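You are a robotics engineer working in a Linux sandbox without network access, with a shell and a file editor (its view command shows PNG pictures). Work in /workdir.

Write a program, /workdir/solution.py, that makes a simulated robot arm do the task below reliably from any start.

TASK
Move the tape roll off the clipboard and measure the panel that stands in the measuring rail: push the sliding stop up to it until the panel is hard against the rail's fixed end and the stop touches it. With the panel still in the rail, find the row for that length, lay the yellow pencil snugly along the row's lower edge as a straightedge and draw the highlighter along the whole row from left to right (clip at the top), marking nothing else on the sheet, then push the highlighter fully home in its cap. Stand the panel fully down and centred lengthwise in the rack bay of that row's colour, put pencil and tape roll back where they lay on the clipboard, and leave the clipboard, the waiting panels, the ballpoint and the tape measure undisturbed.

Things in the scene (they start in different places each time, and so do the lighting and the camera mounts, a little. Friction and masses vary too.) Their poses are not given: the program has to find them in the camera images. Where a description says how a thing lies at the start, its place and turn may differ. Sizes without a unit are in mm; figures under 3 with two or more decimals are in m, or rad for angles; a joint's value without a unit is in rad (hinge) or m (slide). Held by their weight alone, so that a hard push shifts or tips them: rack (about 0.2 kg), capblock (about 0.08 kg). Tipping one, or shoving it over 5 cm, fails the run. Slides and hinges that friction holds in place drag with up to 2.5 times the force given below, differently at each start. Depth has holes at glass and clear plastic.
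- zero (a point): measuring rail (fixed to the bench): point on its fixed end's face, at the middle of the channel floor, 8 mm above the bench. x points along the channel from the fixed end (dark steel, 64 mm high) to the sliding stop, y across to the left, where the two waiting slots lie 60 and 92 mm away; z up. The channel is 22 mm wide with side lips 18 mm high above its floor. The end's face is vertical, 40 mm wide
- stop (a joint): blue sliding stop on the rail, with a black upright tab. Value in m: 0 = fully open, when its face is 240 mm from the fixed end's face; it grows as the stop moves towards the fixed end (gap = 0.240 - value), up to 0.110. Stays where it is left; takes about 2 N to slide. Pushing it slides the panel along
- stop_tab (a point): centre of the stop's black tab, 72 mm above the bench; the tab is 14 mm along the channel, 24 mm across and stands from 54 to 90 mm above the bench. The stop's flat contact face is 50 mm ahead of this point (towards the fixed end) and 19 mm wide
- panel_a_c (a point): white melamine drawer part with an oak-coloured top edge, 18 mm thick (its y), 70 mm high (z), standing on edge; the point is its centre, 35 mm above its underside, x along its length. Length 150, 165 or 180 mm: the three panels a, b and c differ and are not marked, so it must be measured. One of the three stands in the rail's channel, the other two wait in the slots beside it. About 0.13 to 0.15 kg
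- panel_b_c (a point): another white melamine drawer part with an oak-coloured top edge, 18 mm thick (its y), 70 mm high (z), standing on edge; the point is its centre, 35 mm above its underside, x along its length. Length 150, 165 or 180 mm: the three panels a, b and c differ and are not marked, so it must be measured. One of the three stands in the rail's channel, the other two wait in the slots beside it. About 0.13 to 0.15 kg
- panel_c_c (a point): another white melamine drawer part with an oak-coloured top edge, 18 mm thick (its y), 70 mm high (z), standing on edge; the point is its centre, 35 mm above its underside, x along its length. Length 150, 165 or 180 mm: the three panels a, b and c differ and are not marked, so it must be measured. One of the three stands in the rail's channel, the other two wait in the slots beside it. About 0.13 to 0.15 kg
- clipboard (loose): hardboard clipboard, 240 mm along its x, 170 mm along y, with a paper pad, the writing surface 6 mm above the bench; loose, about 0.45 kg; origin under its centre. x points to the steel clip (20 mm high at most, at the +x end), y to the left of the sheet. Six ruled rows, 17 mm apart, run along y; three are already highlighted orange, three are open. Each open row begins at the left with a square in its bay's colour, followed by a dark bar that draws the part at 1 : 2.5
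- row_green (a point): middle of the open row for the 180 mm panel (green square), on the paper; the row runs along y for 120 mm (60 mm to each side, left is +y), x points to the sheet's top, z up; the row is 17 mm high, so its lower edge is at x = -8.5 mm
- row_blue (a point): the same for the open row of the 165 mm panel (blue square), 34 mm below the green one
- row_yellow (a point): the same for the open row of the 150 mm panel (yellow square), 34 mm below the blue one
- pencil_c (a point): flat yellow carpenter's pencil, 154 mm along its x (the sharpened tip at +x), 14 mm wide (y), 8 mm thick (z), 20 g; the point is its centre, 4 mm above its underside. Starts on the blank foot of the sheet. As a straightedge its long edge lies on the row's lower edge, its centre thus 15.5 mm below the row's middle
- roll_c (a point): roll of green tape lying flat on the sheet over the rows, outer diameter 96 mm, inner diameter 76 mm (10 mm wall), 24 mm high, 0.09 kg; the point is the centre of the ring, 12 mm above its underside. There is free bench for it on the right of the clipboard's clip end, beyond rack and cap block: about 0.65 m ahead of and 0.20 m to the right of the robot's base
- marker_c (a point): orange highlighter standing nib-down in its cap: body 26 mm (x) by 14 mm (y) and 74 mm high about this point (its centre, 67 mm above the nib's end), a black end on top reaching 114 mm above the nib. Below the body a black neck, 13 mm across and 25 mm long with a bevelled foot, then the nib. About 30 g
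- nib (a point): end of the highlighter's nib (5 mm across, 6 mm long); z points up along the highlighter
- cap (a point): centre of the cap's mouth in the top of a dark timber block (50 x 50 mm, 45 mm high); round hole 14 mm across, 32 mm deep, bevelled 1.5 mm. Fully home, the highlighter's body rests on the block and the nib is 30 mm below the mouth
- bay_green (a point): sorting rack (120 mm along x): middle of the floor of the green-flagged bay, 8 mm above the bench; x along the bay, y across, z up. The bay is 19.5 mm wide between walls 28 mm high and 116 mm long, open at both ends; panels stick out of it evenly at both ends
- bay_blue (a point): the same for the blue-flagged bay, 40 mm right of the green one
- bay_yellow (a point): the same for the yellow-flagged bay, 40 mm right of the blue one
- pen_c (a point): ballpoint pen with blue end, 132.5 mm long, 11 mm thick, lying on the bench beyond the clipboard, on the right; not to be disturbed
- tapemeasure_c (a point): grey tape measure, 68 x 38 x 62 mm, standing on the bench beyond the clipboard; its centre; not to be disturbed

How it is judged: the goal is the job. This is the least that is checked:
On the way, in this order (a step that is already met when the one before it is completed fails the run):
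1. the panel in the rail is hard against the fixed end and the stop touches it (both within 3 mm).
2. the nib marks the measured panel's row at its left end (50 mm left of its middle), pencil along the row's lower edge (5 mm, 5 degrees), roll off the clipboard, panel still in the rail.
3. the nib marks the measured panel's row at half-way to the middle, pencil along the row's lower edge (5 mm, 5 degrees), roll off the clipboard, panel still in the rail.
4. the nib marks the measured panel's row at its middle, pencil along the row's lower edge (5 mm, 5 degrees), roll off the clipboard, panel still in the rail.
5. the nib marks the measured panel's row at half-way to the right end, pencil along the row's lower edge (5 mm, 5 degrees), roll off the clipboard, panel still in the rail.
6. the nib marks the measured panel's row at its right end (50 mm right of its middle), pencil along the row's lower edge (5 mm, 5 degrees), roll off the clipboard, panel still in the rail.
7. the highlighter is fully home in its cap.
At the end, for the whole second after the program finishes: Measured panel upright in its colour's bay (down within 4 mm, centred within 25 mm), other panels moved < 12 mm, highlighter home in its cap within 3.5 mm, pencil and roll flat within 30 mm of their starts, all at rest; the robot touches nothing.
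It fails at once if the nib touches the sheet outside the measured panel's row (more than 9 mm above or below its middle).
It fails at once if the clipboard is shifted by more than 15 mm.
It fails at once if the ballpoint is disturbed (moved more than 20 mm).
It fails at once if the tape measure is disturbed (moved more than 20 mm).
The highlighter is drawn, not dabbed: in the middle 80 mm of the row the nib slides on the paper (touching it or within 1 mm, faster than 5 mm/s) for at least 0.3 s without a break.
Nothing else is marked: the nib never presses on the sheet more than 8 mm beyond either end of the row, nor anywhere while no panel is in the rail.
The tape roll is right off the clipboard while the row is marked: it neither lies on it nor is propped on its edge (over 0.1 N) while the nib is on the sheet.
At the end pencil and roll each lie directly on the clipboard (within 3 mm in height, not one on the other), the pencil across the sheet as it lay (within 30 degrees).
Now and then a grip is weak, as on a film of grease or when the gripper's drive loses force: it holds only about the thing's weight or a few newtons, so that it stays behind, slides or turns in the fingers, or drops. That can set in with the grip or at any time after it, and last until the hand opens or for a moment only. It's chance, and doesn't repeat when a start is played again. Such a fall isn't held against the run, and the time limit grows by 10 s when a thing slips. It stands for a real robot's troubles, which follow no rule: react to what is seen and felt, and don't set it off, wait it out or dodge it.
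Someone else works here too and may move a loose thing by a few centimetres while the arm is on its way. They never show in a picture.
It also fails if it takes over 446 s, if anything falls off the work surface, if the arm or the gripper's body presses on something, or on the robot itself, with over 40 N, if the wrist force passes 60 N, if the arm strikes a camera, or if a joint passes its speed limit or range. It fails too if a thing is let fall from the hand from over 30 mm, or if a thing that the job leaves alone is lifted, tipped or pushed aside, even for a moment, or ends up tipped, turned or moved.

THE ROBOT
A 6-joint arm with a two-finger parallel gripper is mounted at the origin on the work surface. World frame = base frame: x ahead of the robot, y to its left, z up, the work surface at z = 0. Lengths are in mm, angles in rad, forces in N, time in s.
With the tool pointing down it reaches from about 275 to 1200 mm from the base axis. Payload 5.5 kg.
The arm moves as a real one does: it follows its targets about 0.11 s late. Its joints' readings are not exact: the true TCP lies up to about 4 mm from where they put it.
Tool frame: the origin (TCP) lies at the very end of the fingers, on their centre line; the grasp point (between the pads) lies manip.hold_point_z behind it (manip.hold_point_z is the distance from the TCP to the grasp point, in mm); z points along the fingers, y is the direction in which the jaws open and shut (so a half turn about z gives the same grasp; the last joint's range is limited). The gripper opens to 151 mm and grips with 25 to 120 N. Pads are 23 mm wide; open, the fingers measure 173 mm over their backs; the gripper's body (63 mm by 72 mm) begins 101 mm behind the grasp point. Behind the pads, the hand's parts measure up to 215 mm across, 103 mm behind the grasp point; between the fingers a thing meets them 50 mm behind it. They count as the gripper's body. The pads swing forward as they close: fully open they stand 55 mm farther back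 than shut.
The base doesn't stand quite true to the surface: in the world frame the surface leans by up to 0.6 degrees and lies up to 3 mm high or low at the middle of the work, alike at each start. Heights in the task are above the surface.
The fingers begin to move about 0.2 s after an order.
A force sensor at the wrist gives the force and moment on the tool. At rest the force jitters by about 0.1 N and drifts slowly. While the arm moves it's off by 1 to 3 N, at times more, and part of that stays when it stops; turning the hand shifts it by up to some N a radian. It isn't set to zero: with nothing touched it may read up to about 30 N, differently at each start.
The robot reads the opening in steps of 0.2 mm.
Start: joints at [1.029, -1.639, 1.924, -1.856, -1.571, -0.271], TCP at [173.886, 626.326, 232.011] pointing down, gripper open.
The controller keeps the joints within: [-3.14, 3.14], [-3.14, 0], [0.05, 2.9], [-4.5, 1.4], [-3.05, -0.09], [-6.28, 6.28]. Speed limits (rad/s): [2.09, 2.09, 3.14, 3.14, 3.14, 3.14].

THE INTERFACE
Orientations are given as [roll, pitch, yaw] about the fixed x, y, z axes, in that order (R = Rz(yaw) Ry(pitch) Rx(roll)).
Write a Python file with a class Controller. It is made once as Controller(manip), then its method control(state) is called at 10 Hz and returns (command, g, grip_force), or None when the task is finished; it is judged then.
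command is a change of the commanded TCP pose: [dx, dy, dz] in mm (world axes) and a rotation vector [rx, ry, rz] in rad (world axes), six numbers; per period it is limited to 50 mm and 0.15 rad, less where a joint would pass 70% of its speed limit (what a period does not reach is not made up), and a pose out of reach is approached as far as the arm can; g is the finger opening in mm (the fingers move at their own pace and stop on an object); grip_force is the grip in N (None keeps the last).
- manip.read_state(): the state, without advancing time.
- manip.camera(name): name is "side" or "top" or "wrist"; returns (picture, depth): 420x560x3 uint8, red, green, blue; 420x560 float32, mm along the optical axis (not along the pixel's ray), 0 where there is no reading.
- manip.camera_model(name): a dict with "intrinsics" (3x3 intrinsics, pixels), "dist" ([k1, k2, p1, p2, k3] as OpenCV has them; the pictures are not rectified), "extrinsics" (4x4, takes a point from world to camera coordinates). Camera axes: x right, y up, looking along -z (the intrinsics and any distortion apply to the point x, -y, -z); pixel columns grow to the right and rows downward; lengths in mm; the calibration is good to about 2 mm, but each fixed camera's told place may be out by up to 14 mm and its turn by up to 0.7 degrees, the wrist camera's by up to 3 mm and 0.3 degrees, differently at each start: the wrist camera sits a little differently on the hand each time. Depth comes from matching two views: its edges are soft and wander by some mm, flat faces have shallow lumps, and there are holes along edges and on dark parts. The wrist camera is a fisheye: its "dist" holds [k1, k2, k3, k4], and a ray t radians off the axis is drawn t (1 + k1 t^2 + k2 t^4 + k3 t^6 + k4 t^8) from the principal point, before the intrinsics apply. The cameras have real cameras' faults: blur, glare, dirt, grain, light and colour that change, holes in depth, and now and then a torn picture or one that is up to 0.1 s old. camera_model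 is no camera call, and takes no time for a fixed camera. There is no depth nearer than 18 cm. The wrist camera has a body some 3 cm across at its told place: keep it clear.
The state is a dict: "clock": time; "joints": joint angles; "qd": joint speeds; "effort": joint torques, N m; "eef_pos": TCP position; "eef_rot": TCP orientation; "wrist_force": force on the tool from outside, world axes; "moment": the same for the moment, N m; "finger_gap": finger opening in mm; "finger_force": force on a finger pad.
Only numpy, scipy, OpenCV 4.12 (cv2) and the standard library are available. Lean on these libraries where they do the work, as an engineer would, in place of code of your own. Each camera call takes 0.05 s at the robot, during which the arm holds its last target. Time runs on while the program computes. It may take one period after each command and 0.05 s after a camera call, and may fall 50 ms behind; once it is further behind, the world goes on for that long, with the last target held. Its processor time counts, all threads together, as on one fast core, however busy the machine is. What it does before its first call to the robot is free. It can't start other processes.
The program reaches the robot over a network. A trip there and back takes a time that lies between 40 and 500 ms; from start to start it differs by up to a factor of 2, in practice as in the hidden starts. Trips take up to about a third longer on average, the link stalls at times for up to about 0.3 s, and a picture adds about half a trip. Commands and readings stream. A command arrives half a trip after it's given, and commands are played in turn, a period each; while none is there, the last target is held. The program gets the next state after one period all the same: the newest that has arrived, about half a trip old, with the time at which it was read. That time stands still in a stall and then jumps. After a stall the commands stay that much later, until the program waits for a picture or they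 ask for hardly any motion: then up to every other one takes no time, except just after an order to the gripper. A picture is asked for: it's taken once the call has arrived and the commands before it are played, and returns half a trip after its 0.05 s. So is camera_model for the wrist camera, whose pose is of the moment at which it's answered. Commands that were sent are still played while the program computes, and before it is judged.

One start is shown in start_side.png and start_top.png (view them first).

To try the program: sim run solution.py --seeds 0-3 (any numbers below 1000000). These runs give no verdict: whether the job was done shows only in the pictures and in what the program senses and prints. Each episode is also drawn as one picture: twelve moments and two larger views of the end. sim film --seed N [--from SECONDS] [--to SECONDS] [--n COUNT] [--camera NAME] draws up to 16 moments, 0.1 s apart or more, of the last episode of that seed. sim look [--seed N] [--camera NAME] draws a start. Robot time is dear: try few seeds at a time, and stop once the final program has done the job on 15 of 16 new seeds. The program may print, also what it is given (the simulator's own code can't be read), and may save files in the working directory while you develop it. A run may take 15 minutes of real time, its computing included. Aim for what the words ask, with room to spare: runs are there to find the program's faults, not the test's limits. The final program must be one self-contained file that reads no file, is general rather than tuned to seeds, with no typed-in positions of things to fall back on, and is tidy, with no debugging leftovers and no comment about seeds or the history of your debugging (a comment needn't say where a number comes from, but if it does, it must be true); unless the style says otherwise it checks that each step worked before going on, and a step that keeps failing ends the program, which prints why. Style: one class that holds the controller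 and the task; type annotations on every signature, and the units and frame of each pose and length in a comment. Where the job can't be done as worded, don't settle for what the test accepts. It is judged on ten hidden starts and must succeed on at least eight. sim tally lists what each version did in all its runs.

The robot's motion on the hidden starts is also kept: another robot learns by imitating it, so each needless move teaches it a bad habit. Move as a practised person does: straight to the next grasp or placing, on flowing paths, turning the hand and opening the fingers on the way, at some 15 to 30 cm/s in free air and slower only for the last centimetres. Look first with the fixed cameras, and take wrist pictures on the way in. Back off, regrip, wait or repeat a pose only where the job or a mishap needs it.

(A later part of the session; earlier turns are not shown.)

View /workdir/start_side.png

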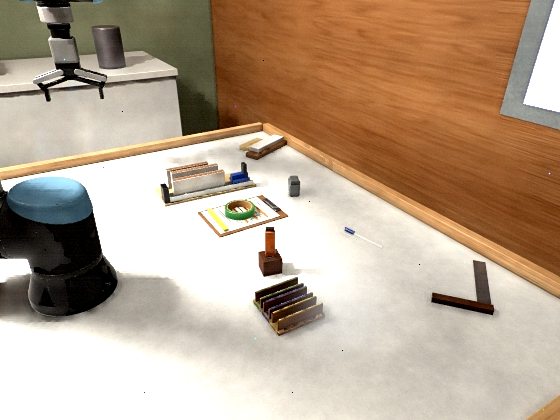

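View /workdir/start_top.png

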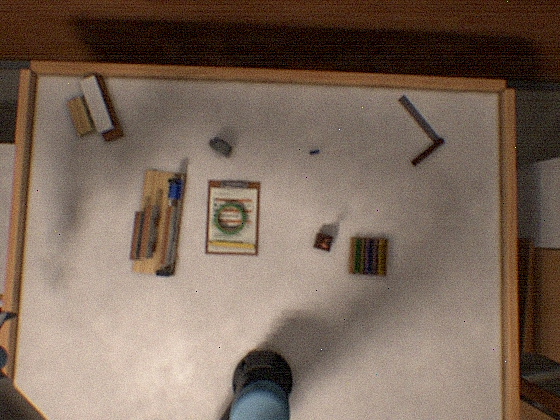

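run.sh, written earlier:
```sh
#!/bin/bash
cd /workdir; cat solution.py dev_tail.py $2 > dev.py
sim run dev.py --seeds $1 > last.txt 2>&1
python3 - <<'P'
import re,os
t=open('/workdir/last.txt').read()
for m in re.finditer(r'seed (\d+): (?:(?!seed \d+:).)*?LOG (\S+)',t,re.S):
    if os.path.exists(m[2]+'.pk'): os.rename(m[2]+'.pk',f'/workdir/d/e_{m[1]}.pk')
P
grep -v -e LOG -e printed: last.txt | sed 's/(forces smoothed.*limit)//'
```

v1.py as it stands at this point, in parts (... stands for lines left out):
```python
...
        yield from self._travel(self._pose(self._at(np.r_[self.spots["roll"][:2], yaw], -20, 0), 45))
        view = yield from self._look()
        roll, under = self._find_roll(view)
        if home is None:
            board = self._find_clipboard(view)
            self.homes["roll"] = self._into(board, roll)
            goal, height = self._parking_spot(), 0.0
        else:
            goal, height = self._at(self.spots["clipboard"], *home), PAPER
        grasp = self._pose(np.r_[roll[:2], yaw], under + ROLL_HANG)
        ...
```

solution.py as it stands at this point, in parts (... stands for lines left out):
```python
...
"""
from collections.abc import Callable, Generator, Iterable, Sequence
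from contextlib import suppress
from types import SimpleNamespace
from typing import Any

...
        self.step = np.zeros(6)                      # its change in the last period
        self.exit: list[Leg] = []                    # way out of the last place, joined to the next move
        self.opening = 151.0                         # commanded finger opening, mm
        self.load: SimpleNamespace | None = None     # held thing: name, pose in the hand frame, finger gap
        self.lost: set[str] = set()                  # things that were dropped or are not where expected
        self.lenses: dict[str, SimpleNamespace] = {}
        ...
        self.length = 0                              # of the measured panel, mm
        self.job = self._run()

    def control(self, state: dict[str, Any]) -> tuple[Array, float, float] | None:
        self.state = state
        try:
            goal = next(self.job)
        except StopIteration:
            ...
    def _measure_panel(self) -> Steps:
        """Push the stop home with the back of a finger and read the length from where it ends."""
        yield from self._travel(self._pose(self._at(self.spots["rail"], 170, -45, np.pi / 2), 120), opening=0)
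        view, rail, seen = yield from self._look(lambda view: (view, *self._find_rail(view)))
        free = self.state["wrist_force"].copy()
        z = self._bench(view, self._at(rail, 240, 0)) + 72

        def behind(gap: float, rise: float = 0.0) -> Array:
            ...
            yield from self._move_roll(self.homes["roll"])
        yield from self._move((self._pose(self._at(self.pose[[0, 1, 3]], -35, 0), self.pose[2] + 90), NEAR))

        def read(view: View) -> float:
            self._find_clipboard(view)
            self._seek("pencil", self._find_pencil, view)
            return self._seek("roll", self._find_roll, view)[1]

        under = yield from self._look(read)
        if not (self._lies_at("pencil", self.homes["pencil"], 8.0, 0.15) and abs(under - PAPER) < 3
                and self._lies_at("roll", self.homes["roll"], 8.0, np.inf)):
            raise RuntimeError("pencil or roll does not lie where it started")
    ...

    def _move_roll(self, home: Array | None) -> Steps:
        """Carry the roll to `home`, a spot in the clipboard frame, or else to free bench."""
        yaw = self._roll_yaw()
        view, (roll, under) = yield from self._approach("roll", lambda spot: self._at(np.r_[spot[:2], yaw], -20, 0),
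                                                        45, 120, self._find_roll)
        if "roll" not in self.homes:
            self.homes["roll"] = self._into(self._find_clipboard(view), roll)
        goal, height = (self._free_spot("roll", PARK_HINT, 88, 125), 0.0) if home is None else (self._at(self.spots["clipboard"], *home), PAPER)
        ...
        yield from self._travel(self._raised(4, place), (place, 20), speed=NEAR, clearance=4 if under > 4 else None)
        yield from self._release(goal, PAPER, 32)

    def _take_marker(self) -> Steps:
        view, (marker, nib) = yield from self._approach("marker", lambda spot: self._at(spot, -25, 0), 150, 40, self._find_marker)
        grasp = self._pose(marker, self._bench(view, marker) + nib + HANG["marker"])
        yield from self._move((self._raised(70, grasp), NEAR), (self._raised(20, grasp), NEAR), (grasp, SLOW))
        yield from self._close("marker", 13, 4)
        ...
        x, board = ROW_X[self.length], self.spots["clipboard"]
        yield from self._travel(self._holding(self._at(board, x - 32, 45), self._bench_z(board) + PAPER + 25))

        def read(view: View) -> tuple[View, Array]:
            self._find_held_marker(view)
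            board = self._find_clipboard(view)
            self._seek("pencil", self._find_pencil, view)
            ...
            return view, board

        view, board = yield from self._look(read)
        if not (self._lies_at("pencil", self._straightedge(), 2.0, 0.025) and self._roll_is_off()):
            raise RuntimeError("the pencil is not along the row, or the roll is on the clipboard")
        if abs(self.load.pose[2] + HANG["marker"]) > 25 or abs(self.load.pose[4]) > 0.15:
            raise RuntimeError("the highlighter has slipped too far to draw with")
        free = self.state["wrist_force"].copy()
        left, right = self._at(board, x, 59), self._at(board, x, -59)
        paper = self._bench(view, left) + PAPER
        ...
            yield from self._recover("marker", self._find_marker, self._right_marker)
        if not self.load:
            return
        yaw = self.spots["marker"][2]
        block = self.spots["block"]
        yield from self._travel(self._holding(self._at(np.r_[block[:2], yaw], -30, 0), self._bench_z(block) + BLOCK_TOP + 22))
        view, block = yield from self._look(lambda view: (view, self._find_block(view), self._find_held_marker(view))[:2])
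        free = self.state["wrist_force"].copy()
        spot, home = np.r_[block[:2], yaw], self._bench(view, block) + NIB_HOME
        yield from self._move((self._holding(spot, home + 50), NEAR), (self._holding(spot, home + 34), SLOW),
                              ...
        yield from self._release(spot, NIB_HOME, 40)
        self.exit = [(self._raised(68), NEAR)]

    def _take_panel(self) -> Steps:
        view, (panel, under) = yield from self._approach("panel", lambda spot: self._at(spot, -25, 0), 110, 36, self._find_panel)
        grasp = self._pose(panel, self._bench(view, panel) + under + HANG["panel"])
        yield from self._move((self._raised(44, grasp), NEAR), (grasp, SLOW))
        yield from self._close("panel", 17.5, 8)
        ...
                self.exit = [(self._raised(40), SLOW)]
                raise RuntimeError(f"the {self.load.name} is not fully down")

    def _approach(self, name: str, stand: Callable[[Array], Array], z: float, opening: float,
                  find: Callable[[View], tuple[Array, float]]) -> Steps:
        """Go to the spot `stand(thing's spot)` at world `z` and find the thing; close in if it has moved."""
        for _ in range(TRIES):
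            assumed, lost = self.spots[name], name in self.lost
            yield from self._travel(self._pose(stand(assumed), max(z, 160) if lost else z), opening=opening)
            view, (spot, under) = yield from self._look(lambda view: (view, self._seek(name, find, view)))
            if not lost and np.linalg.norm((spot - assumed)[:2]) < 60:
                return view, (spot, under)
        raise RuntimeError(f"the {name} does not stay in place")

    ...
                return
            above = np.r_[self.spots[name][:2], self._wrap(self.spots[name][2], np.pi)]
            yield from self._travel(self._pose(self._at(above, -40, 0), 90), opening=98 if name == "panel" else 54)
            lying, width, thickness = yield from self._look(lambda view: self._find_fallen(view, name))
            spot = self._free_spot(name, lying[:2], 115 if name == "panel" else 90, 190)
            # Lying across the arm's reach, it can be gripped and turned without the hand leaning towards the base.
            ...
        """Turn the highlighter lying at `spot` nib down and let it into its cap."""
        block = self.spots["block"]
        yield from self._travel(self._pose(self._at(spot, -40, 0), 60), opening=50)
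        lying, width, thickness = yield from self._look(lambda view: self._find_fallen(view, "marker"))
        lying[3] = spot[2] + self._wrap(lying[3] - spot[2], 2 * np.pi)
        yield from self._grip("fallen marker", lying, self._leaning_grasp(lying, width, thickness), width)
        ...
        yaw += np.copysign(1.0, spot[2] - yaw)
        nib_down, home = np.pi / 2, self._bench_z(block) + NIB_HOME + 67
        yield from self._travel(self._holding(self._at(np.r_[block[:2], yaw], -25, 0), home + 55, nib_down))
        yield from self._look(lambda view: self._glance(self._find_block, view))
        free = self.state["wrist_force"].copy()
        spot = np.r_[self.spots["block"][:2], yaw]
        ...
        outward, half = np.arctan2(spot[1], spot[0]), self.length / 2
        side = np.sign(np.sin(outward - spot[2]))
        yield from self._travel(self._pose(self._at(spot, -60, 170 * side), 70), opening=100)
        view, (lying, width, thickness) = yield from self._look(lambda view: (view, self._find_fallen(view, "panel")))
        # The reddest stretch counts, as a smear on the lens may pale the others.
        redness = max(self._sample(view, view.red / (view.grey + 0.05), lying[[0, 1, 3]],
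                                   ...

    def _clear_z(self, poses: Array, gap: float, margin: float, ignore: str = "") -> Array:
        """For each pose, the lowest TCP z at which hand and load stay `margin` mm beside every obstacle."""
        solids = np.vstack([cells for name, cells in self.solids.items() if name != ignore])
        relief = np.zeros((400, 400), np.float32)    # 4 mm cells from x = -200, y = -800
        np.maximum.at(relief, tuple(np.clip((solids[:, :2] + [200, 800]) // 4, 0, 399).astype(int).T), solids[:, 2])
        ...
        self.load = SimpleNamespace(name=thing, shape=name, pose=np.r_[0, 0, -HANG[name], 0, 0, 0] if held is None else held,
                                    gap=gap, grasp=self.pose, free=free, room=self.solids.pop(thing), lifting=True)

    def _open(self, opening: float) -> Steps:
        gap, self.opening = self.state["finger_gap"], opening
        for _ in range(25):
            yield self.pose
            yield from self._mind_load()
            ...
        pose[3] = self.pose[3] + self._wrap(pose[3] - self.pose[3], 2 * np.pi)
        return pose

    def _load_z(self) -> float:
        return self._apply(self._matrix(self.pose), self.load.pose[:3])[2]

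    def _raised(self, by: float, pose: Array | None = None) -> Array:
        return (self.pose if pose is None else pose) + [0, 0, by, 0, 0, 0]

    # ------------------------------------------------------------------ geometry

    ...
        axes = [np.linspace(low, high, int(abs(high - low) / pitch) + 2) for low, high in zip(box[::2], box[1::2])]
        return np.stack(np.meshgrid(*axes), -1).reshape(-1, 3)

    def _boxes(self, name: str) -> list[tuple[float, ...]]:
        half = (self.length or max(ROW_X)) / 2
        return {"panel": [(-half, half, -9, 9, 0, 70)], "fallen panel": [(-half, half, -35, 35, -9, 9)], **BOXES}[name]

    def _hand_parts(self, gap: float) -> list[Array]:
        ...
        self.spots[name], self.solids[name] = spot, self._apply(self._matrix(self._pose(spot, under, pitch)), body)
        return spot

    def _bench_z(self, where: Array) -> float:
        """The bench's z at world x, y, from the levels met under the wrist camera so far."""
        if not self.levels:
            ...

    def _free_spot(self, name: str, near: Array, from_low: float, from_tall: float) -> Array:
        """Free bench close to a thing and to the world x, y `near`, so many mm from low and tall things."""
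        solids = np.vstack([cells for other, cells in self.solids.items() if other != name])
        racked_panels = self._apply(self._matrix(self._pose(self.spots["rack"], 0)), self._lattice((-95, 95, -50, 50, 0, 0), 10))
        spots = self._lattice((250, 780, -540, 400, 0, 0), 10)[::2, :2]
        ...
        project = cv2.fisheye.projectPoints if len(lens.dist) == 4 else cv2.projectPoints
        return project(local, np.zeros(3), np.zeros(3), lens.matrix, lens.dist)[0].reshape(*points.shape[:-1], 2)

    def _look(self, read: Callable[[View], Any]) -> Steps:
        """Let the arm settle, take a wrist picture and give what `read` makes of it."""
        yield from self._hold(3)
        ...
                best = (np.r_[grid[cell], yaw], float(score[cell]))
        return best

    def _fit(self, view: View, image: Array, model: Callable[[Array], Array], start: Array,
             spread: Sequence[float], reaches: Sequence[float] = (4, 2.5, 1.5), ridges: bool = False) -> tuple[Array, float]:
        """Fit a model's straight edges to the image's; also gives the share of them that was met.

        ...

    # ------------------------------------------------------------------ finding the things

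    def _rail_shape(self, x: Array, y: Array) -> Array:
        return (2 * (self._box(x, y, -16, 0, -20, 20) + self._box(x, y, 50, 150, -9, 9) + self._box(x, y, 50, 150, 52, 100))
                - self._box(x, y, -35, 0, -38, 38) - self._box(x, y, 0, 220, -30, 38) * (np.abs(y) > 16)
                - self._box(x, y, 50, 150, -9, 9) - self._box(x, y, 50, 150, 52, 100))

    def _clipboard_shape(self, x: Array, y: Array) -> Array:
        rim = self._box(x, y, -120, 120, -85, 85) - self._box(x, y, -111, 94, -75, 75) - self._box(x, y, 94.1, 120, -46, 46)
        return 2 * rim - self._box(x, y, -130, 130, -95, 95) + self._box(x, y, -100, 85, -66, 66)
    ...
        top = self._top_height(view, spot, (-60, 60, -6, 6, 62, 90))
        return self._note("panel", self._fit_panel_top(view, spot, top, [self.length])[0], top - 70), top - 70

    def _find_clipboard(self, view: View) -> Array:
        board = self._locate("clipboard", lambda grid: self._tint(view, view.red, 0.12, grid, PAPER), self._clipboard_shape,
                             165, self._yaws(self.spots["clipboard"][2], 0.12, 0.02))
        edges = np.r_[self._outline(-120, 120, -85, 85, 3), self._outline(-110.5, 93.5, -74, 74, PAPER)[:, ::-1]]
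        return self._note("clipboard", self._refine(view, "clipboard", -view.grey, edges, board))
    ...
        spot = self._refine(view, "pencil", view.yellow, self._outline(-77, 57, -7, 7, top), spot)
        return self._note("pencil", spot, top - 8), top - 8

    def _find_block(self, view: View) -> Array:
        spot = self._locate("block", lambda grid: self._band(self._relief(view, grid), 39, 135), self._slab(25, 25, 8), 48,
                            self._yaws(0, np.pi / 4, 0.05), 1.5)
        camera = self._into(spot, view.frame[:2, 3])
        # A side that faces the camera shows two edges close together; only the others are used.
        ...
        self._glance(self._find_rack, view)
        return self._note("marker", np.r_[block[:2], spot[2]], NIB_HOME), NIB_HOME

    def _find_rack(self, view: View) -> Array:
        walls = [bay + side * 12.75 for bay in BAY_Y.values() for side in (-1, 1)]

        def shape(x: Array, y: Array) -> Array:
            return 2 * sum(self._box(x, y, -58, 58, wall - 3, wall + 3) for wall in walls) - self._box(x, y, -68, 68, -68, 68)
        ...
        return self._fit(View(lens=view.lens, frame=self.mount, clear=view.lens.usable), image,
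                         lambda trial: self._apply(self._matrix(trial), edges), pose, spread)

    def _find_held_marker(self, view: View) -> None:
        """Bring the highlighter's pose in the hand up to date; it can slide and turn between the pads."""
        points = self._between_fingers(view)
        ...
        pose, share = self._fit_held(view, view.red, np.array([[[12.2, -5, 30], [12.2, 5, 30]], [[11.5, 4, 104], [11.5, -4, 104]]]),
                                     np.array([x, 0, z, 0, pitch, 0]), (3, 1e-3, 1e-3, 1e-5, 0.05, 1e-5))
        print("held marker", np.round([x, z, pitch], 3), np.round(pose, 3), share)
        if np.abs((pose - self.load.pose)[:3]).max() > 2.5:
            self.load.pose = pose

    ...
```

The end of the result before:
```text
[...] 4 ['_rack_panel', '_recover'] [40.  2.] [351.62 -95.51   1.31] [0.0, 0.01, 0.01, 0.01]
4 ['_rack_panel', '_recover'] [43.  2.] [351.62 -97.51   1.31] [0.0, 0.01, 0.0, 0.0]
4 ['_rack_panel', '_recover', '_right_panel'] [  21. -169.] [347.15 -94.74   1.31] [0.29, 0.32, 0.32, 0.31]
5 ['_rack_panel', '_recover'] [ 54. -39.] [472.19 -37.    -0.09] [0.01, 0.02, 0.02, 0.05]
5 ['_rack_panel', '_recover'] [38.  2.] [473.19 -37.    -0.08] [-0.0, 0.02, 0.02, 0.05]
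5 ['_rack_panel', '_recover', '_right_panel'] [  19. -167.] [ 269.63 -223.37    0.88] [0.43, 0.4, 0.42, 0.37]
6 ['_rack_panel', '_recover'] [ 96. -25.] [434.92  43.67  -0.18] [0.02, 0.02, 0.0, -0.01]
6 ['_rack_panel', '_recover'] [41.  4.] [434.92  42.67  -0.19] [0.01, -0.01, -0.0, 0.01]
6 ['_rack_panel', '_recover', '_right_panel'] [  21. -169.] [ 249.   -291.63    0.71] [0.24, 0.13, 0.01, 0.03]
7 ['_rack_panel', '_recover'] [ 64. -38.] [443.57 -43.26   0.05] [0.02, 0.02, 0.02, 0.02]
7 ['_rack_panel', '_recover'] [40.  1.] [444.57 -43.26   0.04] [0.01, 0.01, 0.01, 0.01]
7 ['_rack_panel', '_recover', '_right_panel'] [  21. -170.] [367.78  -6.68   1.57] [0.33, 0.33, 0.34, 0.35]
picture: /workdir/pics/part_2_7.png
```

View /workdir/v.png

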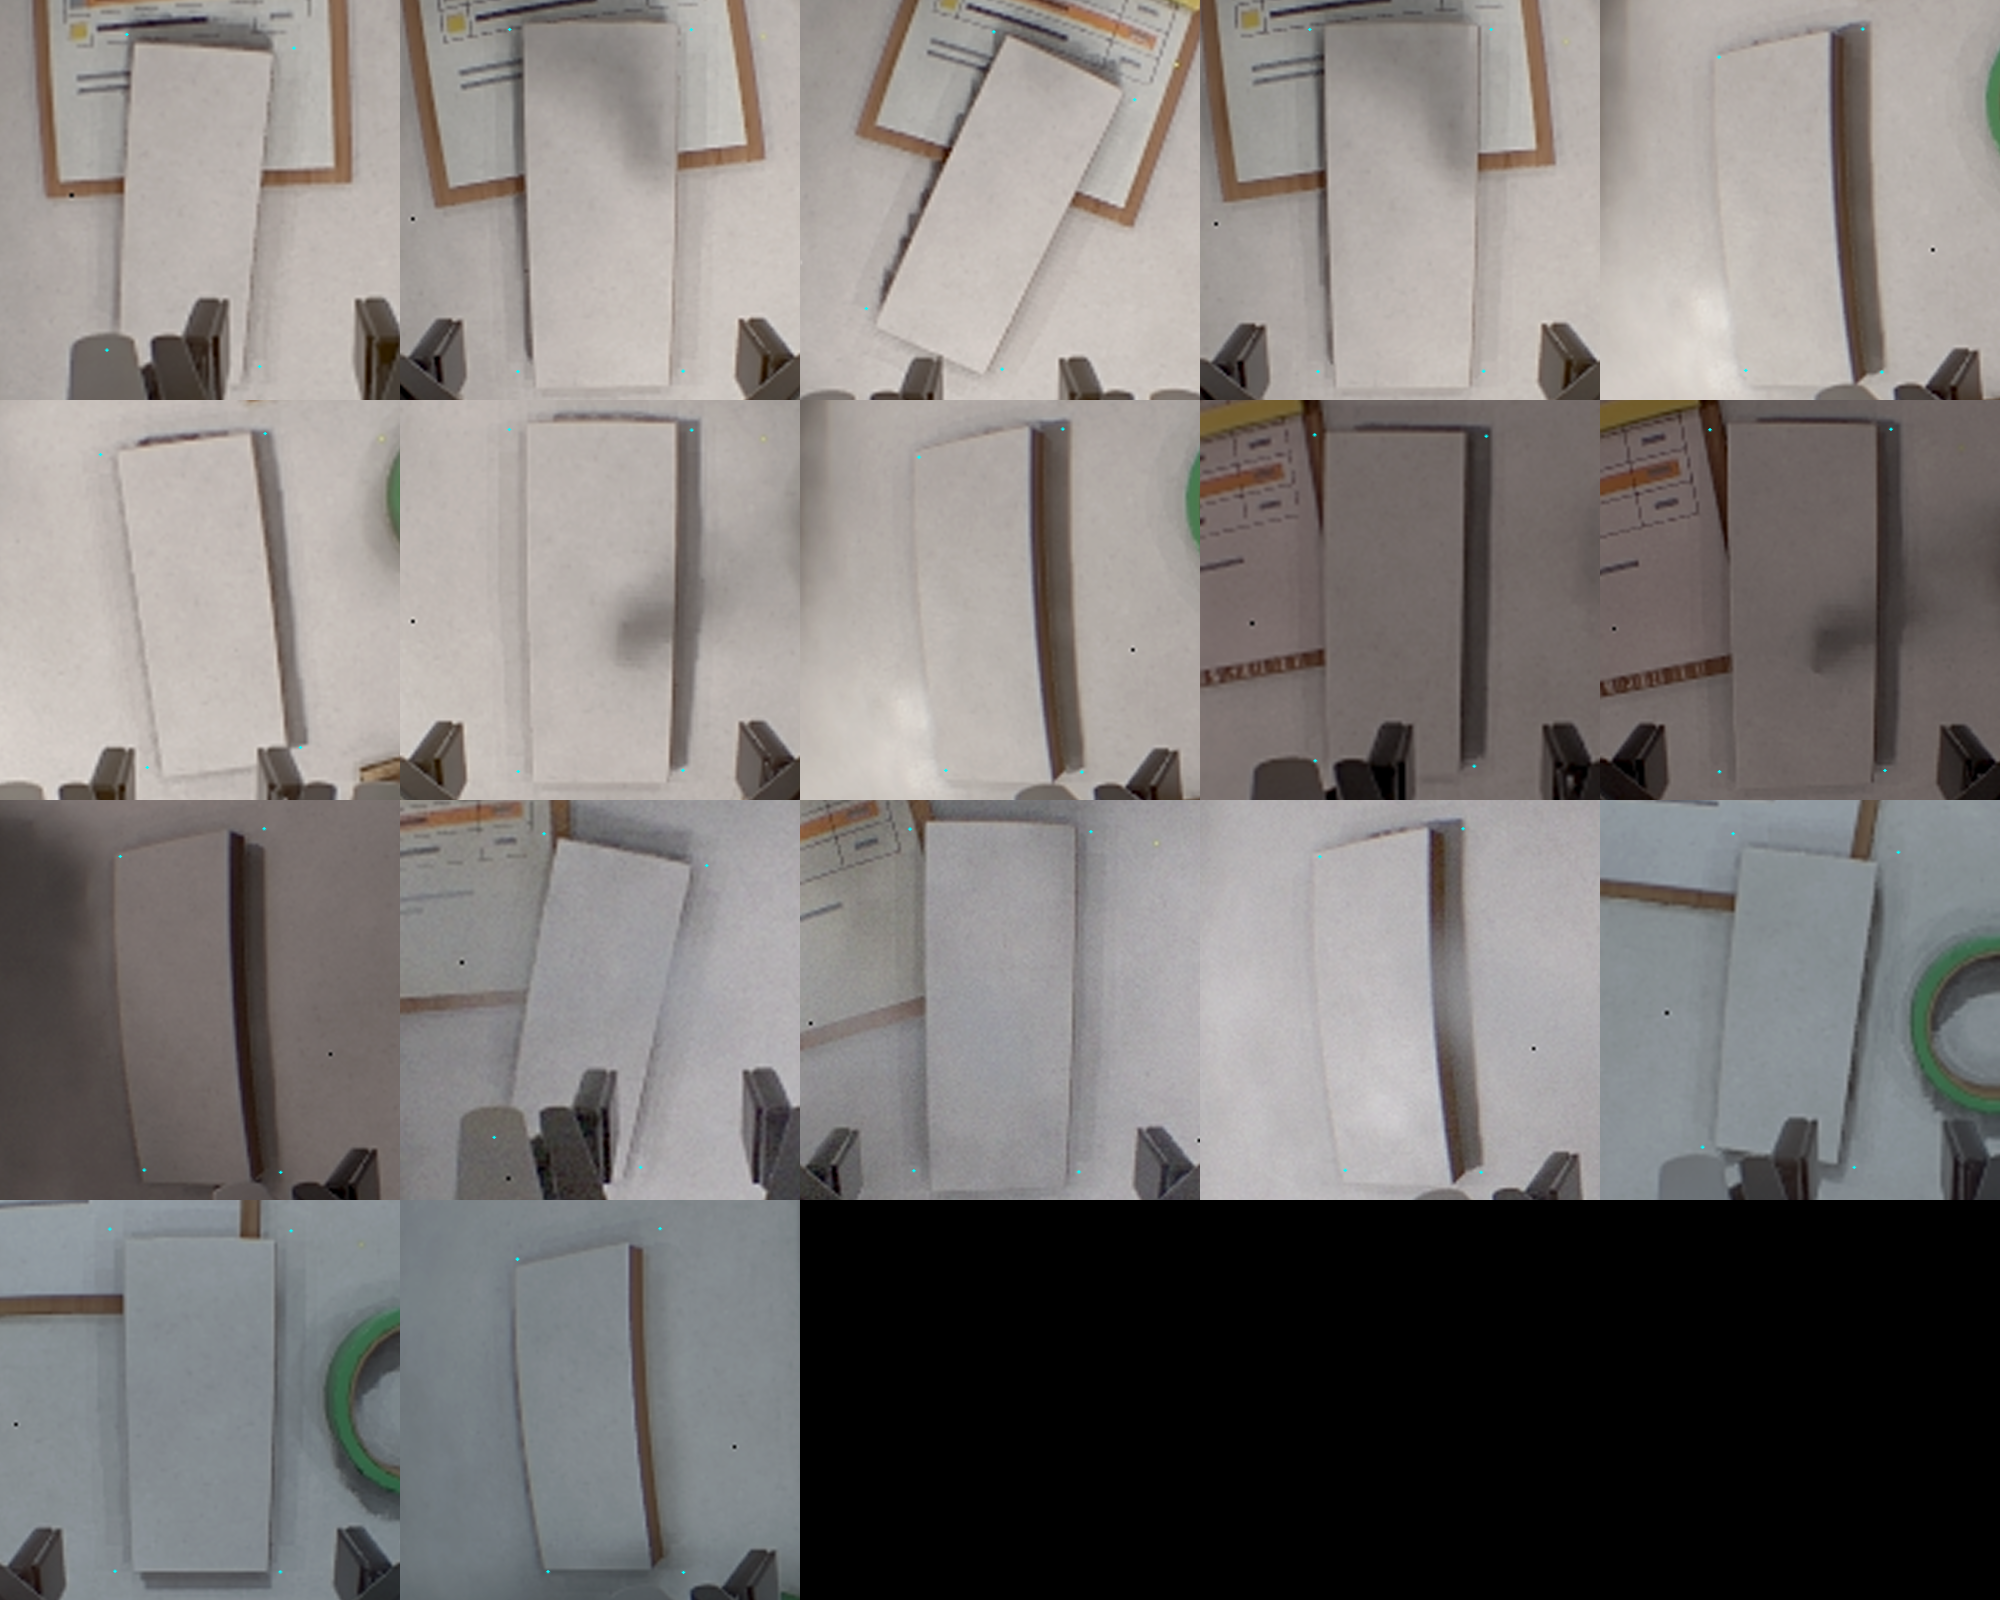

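```bash
cd /workdir && cp solution.py v4.py; awk 'length>120{print NR": "$0}' solution.py; grep -n "print(" solution.py; which black ruff pyflakes flake8
```

```text
205:         goal, height = (self._free_spot("roll", PARK_HINT, 88, 125), 0.0) if home is None else (self._at(self.spots["clipboard"], *home), PAPER)
213:         yield from self._travel(self._raised(12, place), (place, 35), clearance=7 if home is None and under > 4 else None)
225:         view, (pencil, under) = yield from self._approach("pencil", lambda spot: self._at(spot, -25, 0), 55, 32, self._find_pencil)
232:         place = self._holding(goal, grasp[2] - HANG["pencil"] - under + self._bench_z(goal) - self._bench_z(pencil) + PAPER + 0.5)
238:         view, (marker, nib) = yield from self._approach("marker", lambda spot: self._at(spot, -25, 0), 150, 40, self._find_marker)
293:         yield from self._travel(self._holding(self._at(np.r_[block[:2], yaw], -30, 0), self._bench_z(block) + BLOCK_TOP + 22))
294:         view, block = yield from self._look(lambda view: (view, self._find_block(view), self._find_held_marker(view))[:2])
304:         view, (panel, under) = yield from self._approach("panel", lambda spot: self._at(spot, -25, 0), 110, 36, self._find_panel)
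309:         self.exit = [(self._pose(self._at(panel, 0.7, 0), grasp[2] + 20), SLOW), (self._pose(self._at(panel, 2, 0), grasp[2] + 65), NEAR)]
322:             view, rack = yield from self._look(lambda view: (self._find_held_panel(view), view, self._find_rack(view))[1:])
326:             yield from self._move((self._holding(bay, mouth + 10, dip), 100), (self._holding(bay, mouth - 2.5, dip), 25))
384:             grasp = self._pose(lying[[0, 1, 3]], lying[2] + thickness / 2 - min(thickness - 4, 14) - self._pad_back(width))
386:             yield from self._shift("fallen " + name, lying, grasp, width, self._pose(spot, self._bench_z(spot) + thickness / 2))
410:         yield from self._move((self._holding(spot, home + 42, nib_down), SLOW), (self._holding(spot, home + 31, nib_down), 25))
438:         yield from self._travel(self._raised(35, grasp), (self._raised(25, grasp), NEAR), (grasp, 40), opening=width + 28)
439:         yield from self._close(name, width, width - 9, self._unmatrix(np.linalg.inv(self._matrix(grasp)) @ self._matrix(thing)))
563:         self.load = SimpleNamespace(name=thing, shape=name, pose=np.r_[0, 0, -HANG[name], 0, 0, 0] if held is None else held,
669:             parts += [self._apply(self._matrix(self.load.pose), self._lattice(box, 12)) for box in self._boxes(self.load.shape)]
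694:         racked_panels = self._apply(self._matrix(self._pose(self.spots["rack"], 0)), self._lattice((-95, 95, -50, 50, 0, 0), 10))
758:         near = valid & (np.abs(cloud[..., 2]) < 35) & (np.linalg.norm(offsets, axis=2) < (300 if name == "wrist" else 450))
839:         _, index = cKDTree(points[:, :2], balanced_tree=False).query(grid, distance_upper_bound=1.3 * (grid[1, 0, 0] - grid[0, 0, 0]))
861:             score = cv2.filter2D(layer.astype(np.float32), -1, weights.astype(np.float32), borderType=cv2.BORDER_CONSTANT)
868:              spread: Sequence[float], reaches: Sequence[float] = (4, 2.5, 1.5), ridges: bool = False) -> tuple[Array, float]:
892:             slope = ndimage.gaussian_filter1d(profiles, 8 if ridges else 6, axis=1, order=1 + ridges, truncate=6)[:, 16:-16]
910:         return (2 * (self._box(x, y, -16, 0, -20, 20) + self._box(x, y, 50, 150, -9, 9) + self._box(x, y, 50, 150, 52, 100))
915:         rim = self._box(x, y, -120, 120, -85, 85) - self._box(x, y, -111, 94, -75, 75) - self._box(x, y, 94.1, 120, -46, 46)
941:                  "clipboard": self._search(self._tint(view, view.red, 0.1, grid, PAPER), grid, self._clipboard_shape, 165, ahead),
944:                  "marker": self._search(self._band(relief, 92, 160), grid, self._slab(12, 7, 9), 30, self._yaws(0, 1.4, 0.2))}
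959:             barrel = ndimage.binary_opening(np.isnan(relief), np.ones((1, 3))) & (ndimage.distance_transform_edt(~blue) < 135 / 3)
967:         spot, share = self._fit(view, image, lambda trial: self._placed(view, trial, edges), spot, spread, ridges=ridges)
1003:         votes = self._band(self._relief(view, grid), top - 8, top + 7) + 0.7 * self._tint(view, view.red, 0.15, grid, top) - 0.3
1029:         board = self._locate("clipboard", lambda grid: self._tint(view, view.red, 0.12, grid, PAPER), self._clipboard_shape,
1049:         spot = self._locate("pencil", lambda grid: self._tint(view, view.yellow, 0.15, grid, 14), self._pencil_shape, 88, yaws)
1053:         spot, _ = self._search(self._tint(view, view.yellow, 0.5 * paint, grid, 14), grid, self._pencil_shape, 88, [spot[2]])
1060:         spot = self._locate("block", lambda grid: self._band(self._relief(view, grid), 39, 135), self._slab(25, 25, 8), 48,
1064:         edges = self._outline(-25, 25, -25, 25, BLOCK_TOP)[np.array([-camera[1], camera[0], camera[1], -camera[0]]) < 25]
1076:         spot, _ = self._fit(view, -view.red, lambda trial: self._placed(view, trial, self._outline(-11, 11, -5, 5, top)),
1085:             return 2 * sum(self._box(x, y, -58, 58, wall - 3, wall + 3) for wall in walls) - self._box(x, y, -68, 68, -68, 68)
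1094:         others = cKDTree(np.vstack([cells[cells[:, 2] > 19] for other, cells in self.solids.items() if other != name])[:, :2])
1111:             ahead, behind = (self._sample(view, view.grey, spot, (x, x + 7, -3, 3, top - 3, top - 3)) for x in (52, -59))
1121:     def _fit_held(self, view: View, image: Array, edges: Array, pose: Array, spread: Sequence[float]) -> tuple[Array, float]:
1139:         x, z, pitch = least_squares(lambda trial: np.r_[misses(*trial), (trial - start) / [5, 5, 0.1]], start, loss="cauchy").x
1142:         pose, share = self._fit_held(view, view.red, np.array([[[12.2, -5, 30], [12.2, 5, 30]], [[11.5, 4, 104], [11.5, -4, 104]]]),
1157:         pose, share = self._fit_held(view, view.red, np.array([[[half, -7, 70], [half, 7, 70]]]), pose, (4, 1e-3, 1e-3, 1e-5, 1e-5, 1e-5))
99:            print(f"Stopped: {reason}")
114:        print("Done")
122:                print(f"Trying again: {reason}")
131:            print(f"Looking again: {reason}")
154:        print(f"The panel measures {gap:.1f} mm: it is the {expected} mm part")
270:        print("nib", self._load_z() - paper)
280:        print("stroke", np.min(forces), np.max(forces), trim)
329:            print("Trying again: the panel sits on a wall of the bay")
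344:        print("seat", felt, self._load_z() - home)
426:        print("oak", oak, side, redness)
1144:        print("held marker", np.round([x, z, pitch], 3), np.round(pose, 3), share)
1158:        print("held panel", np.round(pose, 4), share)
/bin/pyflakes
which: no black in (/usr/local/sbin:/usr/local/bin:/usr/sbin:/usr/bin:/sbin:/bin)
which: no ruff in (/usr/local/sbin:/usr/local/bin:/usr/sbin:/usr/bin:/sbin:/bin)
which: no flake8 in (/usr/local/sbin:/usr/local/bin:/usr/sbin:/usr/bin:/sbin:/bin)
```

```bash
cd /workdir && python3 - <<'E'
exec(open('ed.py').read())
import re
s=re.sub(r'\n *print\("(nib|stroke|seat|oak|held marker|held panel)".*','',s)
between('    def _look(self','    def _seek','''    def _look(self, *finders: Callable[[View], Any]) -> Steps:
        """Let the arm settle and take a wrist picture; gives the view, then what each finder makes of it."""
        def read() -> tuple[Any, ...]:
            view = self._view("wrist", *self.manip.camera("wrist"))
            return view, *(find(view) for find in finders)

        yield from self._hold(3)
        return self._persist(read)

''')
rep("view, rail, seen = yield from self._look(lambda view: (view, *self._find_rail(view)))","view, (rail, seen) = yield from self._look(self._find_rail)")
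between('''
        def read(view: View) -> float:
            self._find_clipboard(view)''','        if not (self._lies_at("pencil", self.homes','''        *_, (_, under) = yield from self._look(self._find_clipboard, partial(self._seek, "pencil", self._find_pencil),
                                               partial(self._seek, "roll", self._find_roll))
''')
rep("from types import","from functools import partial\nfrom types import")
between('''
        def read(view: View) -> tuple[View, Array]:''','        if not (self._lies_at("pencil", self._straightedge()','''        view, _, board, *_ = yield from self._look(self._find_held_marker, self._find_clipboard,
                                                   partial(self._seek, "pencil", self._find_pencil),
                                                   partial(self._glance, self._find_roll))
''')
between('''        yaw = self.spots["marker"][2]
''','''        free = self.state["wrist_force"].copy()
        spot, home''','''        yaw = self.spots["marker"][2]
        above = self._at(np.r_[self.spots["block"][:2], yaw], -30, 0)
        yield from self._travel(self._holding(above, self._bench_z(above) + BLOCK_TOP + 22))
        view, block, _ = yield from self._look(self._find_block, self._find_held_marker)
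''')
rep("view, rack = yield from self._look(lambda view: (self._find_held_panel(view), view, self._find_rack(view))[1:])","view, _, rack = yield from self._look(self._find_held_panel, self._find_rack)")
rep("self._look(lambda view: (view, self._seek(name, find, view)))","self._look(partial(self._seek, name, find))")
rep("lying, width, thickness = yield from self._look(lambda view: self._find_fallen(view, name))","_, (lying, width, thickness) = yield from self._look(partial(self._find_fallen, name=name))")
rep('lying, width, thickness = yield from self._look(lambda view: self._find_fallen(view, "marker"))','_, (lying, width, thickness) = yield from self._look(partial(self._find_fallen, name="marker"))')
rep('self._look(lambda view: (view, self._find_fallen(view, "panel")))','self._look(partial(self._find_fallen, name="panel"))')
rep('self._look(lambda view: self._glance(self._find_block, view))','self._look(partial(self._glance, self._find_block))')
# approach: the hand stands a little behind the thing
between('    def _approach','            view, (spot, under) = yield from self._look(partial','''    def _approach(self, name: str, find: Callable[[View], tuple[Array, float]], z: float, opening: float,
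                  yaw: float | None = None) -> Steps:
        """Go just behind a thing at world `z`, in line with it or at the world `yaw`, and find it.

        Gives the view, the thing's spot and the height of its underside. Closes in if it has moved far.
        """
        for _ in range(TRIES):
            assumed, lost = self.spots[name], name in self.lost
            behind = self._at(assumed, -25, 0) if yaw is None else self._at(np.r_[assumed[:2], yaw], -20, 0)
            yield from self._travel(self._pose(behind, max(z, 160) if lost else z), opening=opening)
''')
rep("return view, (spot, under)","return view, spot, under")
between('''        yaw = self._roll_yaw()
''','        if "roll" not in self.homes','''        view, roll, under = yield from self._approach("roll", self._find_roll, 45, 120, self._roll_yaw())
''')
rep('''        goal, height = (self._free_spot("roll", PARK_HINT, 88, 125), 0.0) if home is None else (self._at(self.spots["clipboard"], *home), PAPER)
''','''        if home is None:
            goal, height = self._free_spot("roll", PARK_HINT, 88, 125), 0.0
        else:
            goal, height = self._at(self.spots["clipboard"], *home), PAPER
''')
rep('''        yield from self._travel(self._raised(12, place), (place, 35), clearance=7 if home is None and under > 4 else None)''','''        low = home is None and under > 4
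        yield from self._travel(self._raised(12, place), (place, 35), clearance=7 if low else None)''')
rep('view, (pencil, under) = yield from self._approach("pencil", lambda spot: self._at(spot, -25, 0), 55, 32, self._find_pencil)','view, pencil, under = yield from self._approach("pencil", self._find_pencil, 55, 32)')
rep('view, (marker, nib) = yield from self._approach("marker", lambda spot: self._at(spot, -25, 0), 150, 40, self._find_marker)','view, marker, nib = yield from self._approach("marker", self._find_marker, 150, 40)')
rep('view, (panel, under) = yield from self._approach("panel", lambda spot: self._at(spot, -25, 0), 110, 36, self._find_panel)','view, panel, under = yield from self._approach("panel", self._find_panel, 110, 36)')
rep('''        place = self._holding(goal, grasp[2] - HANG["pencil"] - under + self._bench_z(goal) - self._bench_z(pencil) + PAPER + 0.5)''',
'''        bench = self._bench(view, pencil) + self._bench_z(goal) - self._bench_z(pencil)
        place = self._holding(goal, bench + PAPER + 0.5)''')
rep("grasp[2] + 20), SLOW), (self._pose","grasp[2] + 20), SLOW),\n                     (self._pose")
rep("(self._holding(bay, mouth + 10, dip), 100), (self","(self._holding(bay, mouth + 10, dip), 100),\n                                  (self")
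rep('''            grasp = self._pose(lying[[0, 1, 3]], lying[2] + thickness / 2 - min(thickness - 4, 14) - self._pad_back(width))''',
'''            tips = lying[2] + thickness / 2 - min(thickness - 4, 14)
            grasp = self._pose(lying[[0, 1, 3]], tips - self._pad_back(width))''')
rep('''            yield from self._shift("fallen " + name, lying, grasp, width, self._pose(spot, self._bench_z(spot) + thickness / 2))''',
'''            goal = self._pose(spot, self._bench_z(spot) + thickness / 2)
            yield from self._shift("fallen " + name, lying, grasp, width, goal)''')
rep("(self._holding(spot, home + 42, nib_down), SLOW), (self","(self._holding(spot, home + 42, nib_down), SLOW),\n                              (self")
rep("(self._raised(25, grasp), NEAR), (grasp, 40), opening=width + 28)","(self._raised(25, grasp), NEAR), (grasp, 40),\n                                opening=width + 28)")
rep("        yield from self._close(name, width, width - 9, self._unmatrix(np.linalg.inv(self._matrix(grasp)) @ self._matrix(thing)))",
"        held = self._unmatrix(np.linalg.inv(self._matrix(grasp)) @ self._matrix(thing))\n        yield from self._close(name, width, width - 9, held)")
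between('        self.load = SimpleNamespace(name=thing','    def _open','''        self.load = SimpleNamespace(
            name=thing, shape=name,
            pose=np.r_[0, 0, -HANG[name], 0, 0, 0] if held is None else held,    # hand frame
            gap=gap,                                                             # mm between the pads
            lifting=True,                                                        # still over where it was taken
            grasp=self.pose, free=free, room=self.solids.pop(thing))             # hand, force and obstacle there

''')
rep("# held thing: name, pose in the hand frame, finger gap","# the held thing, see _close")
rep("            parts += [self._apply(self._matrix(self.load.pose), self._lattice(box, 12)) for box in self._boxes(self.load.shape)]",
"            held = self._matrix(self.load.pose)\n            parts += [self._apply(held, self._lattice(box, 12)) for box in self._boxes(self.load.shape)]")
rep('''        racked_panels = self._apply(self._matrix(self._pose(self.spots["rack"], 0)), self._lattice((-95, 95, -50, 50, 0, 0), 10))''',
'''        racked_panels = self._at(self.spots["rack"], *self._lattice((-95, 95, -50, 50, 0, 0), 10).T[:2])''')
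rep('''        near = valid & (np.abs(cloud[..., 2]) < 35) & (np.linalg.norm(offsets, axis=2) < (300 if name == "wrist" else 450))''',
'''        radius = 300 if name == "wrist" else 450
        near = valid & (np.abs(cloud[..., 2]) < 35) & (np.linalg.norm(offsets, axis=2) < radius)''')
rep("        _, index = cKDTree(points[:, :2], balanced_tree=False).query(grid, distance_upper_bound=1.3 * (grid[1, 0, 0] - grid[0, 0, 0]))",
"        cell = grid[1, 0, 0] - grid[0, 0, 0]\n        _, index = cKDTree(points[:, :2], balanced_tree=False).query(grid, distance_upper_bound=1.3 * cell)")
rep("weights.astype(np.float32), borderType","weights.astype(np.float32),\n                                 borderType")
rep("start: Array,\n             spread: Sequence[float], reaches: Sequence[float] = (4, 2.5, 1.5), ridges","start: Array, spread: Sequence[float],\n             reaches: Sequence[float] = (4, 2.5, 1.5), ridges")
rep("            slope = ndimage.gaussian_filter1d(profiles, 8 if ridges else 6, axis=1, order=1 + ridges, truncate=6)[:, 16:-16]",
"            sigma, order = (8, 2) if ridges else (6, 1)\n            slope = ndimage.gaussian_filter1d(profiles, sigma, axis=1, order=order, truncate=6)[:, 16:-16]")
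between("        return (2 * (self._box(x, y, -16, 0, -20, 20) + self._box(x, y, 50","    def _clipboard_shape",'''        panels = self._box(x, y, 50, 150, -9, 9) + self._box(x, y, 50, 150, 52, 100)
        around = self._box(x, y, -35, 0, -38, 38) + self._box(x, y, 0, 220, -30, 38) * (np.abs(y) > 16)
        return 2 * self._box(x, y, -16, 0, -20, 20) + panels - around

''')
rep("        rim = self._box(x, y, -120, 120, -85, 85) - self._box(x, y, -111, 94, -75, 75) - self._box(x, y, 94.1, 120, -46, 46)",
"        covered = self._box(x, y, -111, 94, -75, 75) + self._box(x, y, 94.1, 120, -46, 46)\n        rim = self._box(x, y, -120, 120, -85, 85) - covered")
rep("grid, self._clipboard_shape, 165, ahead),","grid,\n                                           self._clipboard_shape, 165, ahead),")
rep("self._slab(12, 7, 9), 30, self._yaws(0, 1.4, 0.2))}","self._slab(12, 7, 9), 30,\n                                        self._yaws(0, 1.4, 0.2))}")
rep("            barrel = ndimage.binary_opening(np.isnan(relief), np.ones((1, 3))) & (ndimage.distance_transform_edt(~blue) < 135 / 3)",
"            holes = ndimage.binary_opening(np.isnan(relief), np.ones((1, 3)))\n            barrel = holes & (ndimage.distance_transform_edt(~blue, 3.0) < 135)")
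rep("self._fit(view, image, lambda trial: self._placed(view, trial, edges), spot, spread, ridges=ridges)","self._fit(view, image, partial(self._placed, view, points=edges), spot, spread, ridges=ridges)")
rep("        votes = self._band(self._relief(view, grid), top - 8, top + 7) + 0.7 * self._tint(view, view.red, 0.15, grid, top) - 0.3",
"        oak = self._tint(view, view.red, 0.15, grid, top)\n        votes = self._band(self._relief(view, grid), top - 8, top + 7) + 0.7 * oak - 0.3")
rep("grid, PAPER), self._clipboard_shape,\n                             165,","grid, PAPER),\n                             self._clipboard_shape, 165,")
rep("grid, 14), self._pencil_shape, 88, yaws)","grid, 14),\n                            self._pencil_shape, 88, yaws)")
rep("        spot, _ = self._search(self._tint(view, view.yellow, 0.5 * paint, grid, 14), grid, self._pencil_shape, 88, [spot[2]])",
"        layer = self._tint(view, view.yellow, 0.5 * paint, grid, 14)\n        spot, _ = self._search(layer, grid, self._pencil_shape, 88, [spot[2]])")
rep("39, 135), self._slab(25, 25, 8), 48,\n                            self._yaws","39, 135),\n                            self._slab(25, 25, 8), 48, self._yaws")
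rep("        edges = self._outline(-25, 25, -25, 25, BLOCK_TOP)[np.array([-camera[1], camera[0], camera[1], -camera[0]]) < 25]",
"        hidden = np.array([-camera[1], camera[0], camera[1], -camera[0]]) < 25\n        edges = self._outline(-25, 25, -25, 25, BLOCK_TOP)[hidden]")
rep("        spot, _ = self._fit(view, -view.red, lambda trial: self._placed(view, trial, self._outline(-11, 11, -5, 5, top)),\n                            spot, (2, 2, 0.2))",
"        edges = self._outline(-11, 11, -5, 5, top)\n        spot, _ = self._fit(view, -view.red, partial(self._placed, view, points=edges), spot, (2, 2, 0.2))")
rep("            return 2 * sum(self._box(x, y, -58, 58, wall - 3, wall + 3) for wall in walls) - self._box(x, y, -68, 68, -68, 68)",
"            tops = sum(self._box(x, y, -58, 58, wall - 3, wall + 3) for wall in walls)\n            return 2 * tops - self._box(x, y, -68, 68, -68, 68)")
rep("        others = cKDTree(np.vstack([cells[cells[:, 2] > 19] for other, cells in self.solids.items() if other != name])[:, :2])",
"        solids = self._solids_but(name)\n        others = cKDTree(solids[solids[:, 2] > 19, :2])")
rep("np.vstack([cells for name, cells in self.solids.items() if name != ignore])","self._solids_but(ignore)")
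rep("np.vstack([cells for other, cells in self.solids.items() if other != name])","self._solids_but(name)")
rep("    def _bench_z(",'''    def _solids_but(self, name: str) -> Array:
        """World x, y and height of every obstacle but this one."""
        return np.vstack([cells for other, cells in self.solids.items() if other != name])

    def _bench_z(''')
rep("top - 3, top - 3)) for x in (52, -59))","top - 3, top - 3))\n                             for x in (52, -59))")
between("    def _fit_held","    def _find_held_marker",'''    def _fit_held(self, view: View, edges: Array, pose: Array, spread: Sequence[float]) -> Array:
        """Fit the held thing's pose in the hand frame to reddish edges given in its own frame."""
        return self._fit(View(lens=view.lens, frame=self.mount, clear=view.lens.usable), view.red,
                         lambda trial: self._apply(self._matrix(trial), edges), pose, spread)[0]

''')
rep('(trial - start) / [5, 5, 0.1]], start, loss="cauchy").x','(trial - start) / [5, 5, 0.1]],\n                                    start, loss="cauchy").x')
between("        pose, share = self._fit_held(view, view.red, np.array([[[12.2","        if np.abs((pose - self.load.pose)",'''        edges = np.array([[[12.2, -5, 30], [12.2, 5, 30]], [[11.5, 4, 104], [11.5, -4, 104]]])
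        pose = self._fit_held(view, edges, np.array([x, 0, z, 0, pitch, 0]), (3, 1e-3, 1e-3, 1e-5, 0.05, 1e-5))
''')
s=s[:s.index("        pose, share = self._fit_held(view, view.red, np.array([[[half")]+'''        front_end = np.array([[[half, -7, 70], [half, 7, 70]]])
        self.load.pose = self._fit_held(view, front_end, pose, (4, 1e-3, 1e-3, 1e-5, 1e-5, 1e-5))
'''
rep('''    def _take_marker(self) -> Steps:
''','''    def _take_marker(self) -> Steps:
        """Grip the highlighter by its flat sides and draw it out of its cap."""
''')
rep('''    def _take_panel(self) -> Steps:
''','''    def _take_panel(self) -> Steps:
        """Grip the upright panel at the middle of its top and lift it."""
''')
rep('''    def _open(self, opening: float) -> Steps:
''','''    def _open(self, opening: float) -> Steps:
        """Open towards `opening` mm and wait until the pads are clear."""
''')
rep('''    def _load_z(self) -> float:
''','''    def _load_z(self) -> float:
        """World z of the held thing's origin."""
''')
rep('''pose: Array | None = None) -> Array:
        return (self.pose''','''pose: Array | None = None) -> Array:
        """A world pose, by default the hand's, `by` mm higher."""
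        return (self.pose''')
rep('''    def _boxes(self, name: str) -> list[tuple[float, ...]]:
''','''    def _boxes(self, name: str) -> list[tuple[float, ...]]:
        """The boxes that a thing fills; a fallen one has its origin in its middle."""
''')
rep('''    def _rail_shape(''','''    # A shape takes x, y in mm in the thing's own frame and gives +1 on it, -1 around it and 0 elsewhere.

    def _rail_shape(''')
rep('''    def _find_clipboard(self, view: View) -> Array:
''','''    def _find_clipboard(self, view: View) -> Array:
        """The clipboard's spot, from the brown rim around the sheet."""
''')
rep('''    def _find_block(self, view: View) -> Array:
''','''    def _find_block(self, view: View) -> Array:
        """The cap block's spot."""
''')
rep('''    def _find_rack(self, view: View) -> Array:
''','''    def _find_rack(self, view: View) -> Array:
        """The rack's spot, from the bright tops of its six walls."""
''')
rep('''def control(self, state: dict[str, Any]) -> tuple[Array, float, float] | None:
''','''def control(self, state: dict[str, Any]) -> tuple[Array, float, float] | None:
        """The TCP's next step (mm and rotation vector, world axes), finger opening (mm) and grip (N)."""
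''')
done()
E
pyflakes solution.py; awk 'length>120{print NR": "$0}' solution.py; wc -l solution.py; python3 -c "import solution"
cat > stat.py.txt <<'E'
class Controller(Controller):
    def _seat(s,home,free,f):
        yield from super()._seat(home,free,f);print('seat',s.load.name,round(s._load_z()-home,2),np.round(s.load.pose,3)[[0,2,4]])
E
(echo "PLAN=[('roll',14),('marker',14),('pencil',9)]"; cat inj.py stat.py.txt) > i1.py; ./run.sh 8-9 i1.py
```

```text
1198 solution.py
seed 8: ran (130.09 s, 3.17 s of it while the program computed)
  peaks : {'wrist_N': 30.37, 'joint_speed': 0.45}; upsets: ['rack was moved 16 mm at 16.1 s']
    The panel measures 152.0 mm: it is the 150 mm part
    INJECT roll 15.9667
    INJECT marker 29.0917
    Trying again: the marker slipped from the fingers
    seat marker 0.01 [  0. -59.   0.]
    seat panel 0.91 [-2.9390e+00 -3.2964e+01  8.0000e-03]
    INJECT pencil 118.6667
    Done
seed 9: ran (176.16 s, 4.89 s of it while the program computed)
  peaks : {'wrist_N': 23.53, 'joint_speed': 0.41}; upsets: ['rack was moved 22 mm at 16.2 s']
    The panel measures 150.7 mm: it is the 150 mm part
    INJECT roll 15.6833
    Trying again: the roll slipped from the fingers
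    INJECT marker 38.6
    Trying again: the marker slipped from the fingers
    Trying again: the pencil is not along the row, or the roll is on the clipboard
    seat marker 0.04 [  0. -59.   0.]
    INJECT pencil 100.7
    seat marker 0.08 [  0. -59.   0.]
    Trying again: the panel sits on a wall of the bay
    Trying again: the panel sits on a wall of the bay
    Trying again: the panel sits on a wall of the bay
    Trying again: the panel sits on a wall of the bay
    seat panel 0.33 [-9.3700e-01 -3.2894e+01 -3.2000e-02]
    Done
seed 8 drawn, picture: /workdir/pics/film_37_8.png
seed 9 drawn, picture: /workdir/pics/film_37_9.png
2 run
```

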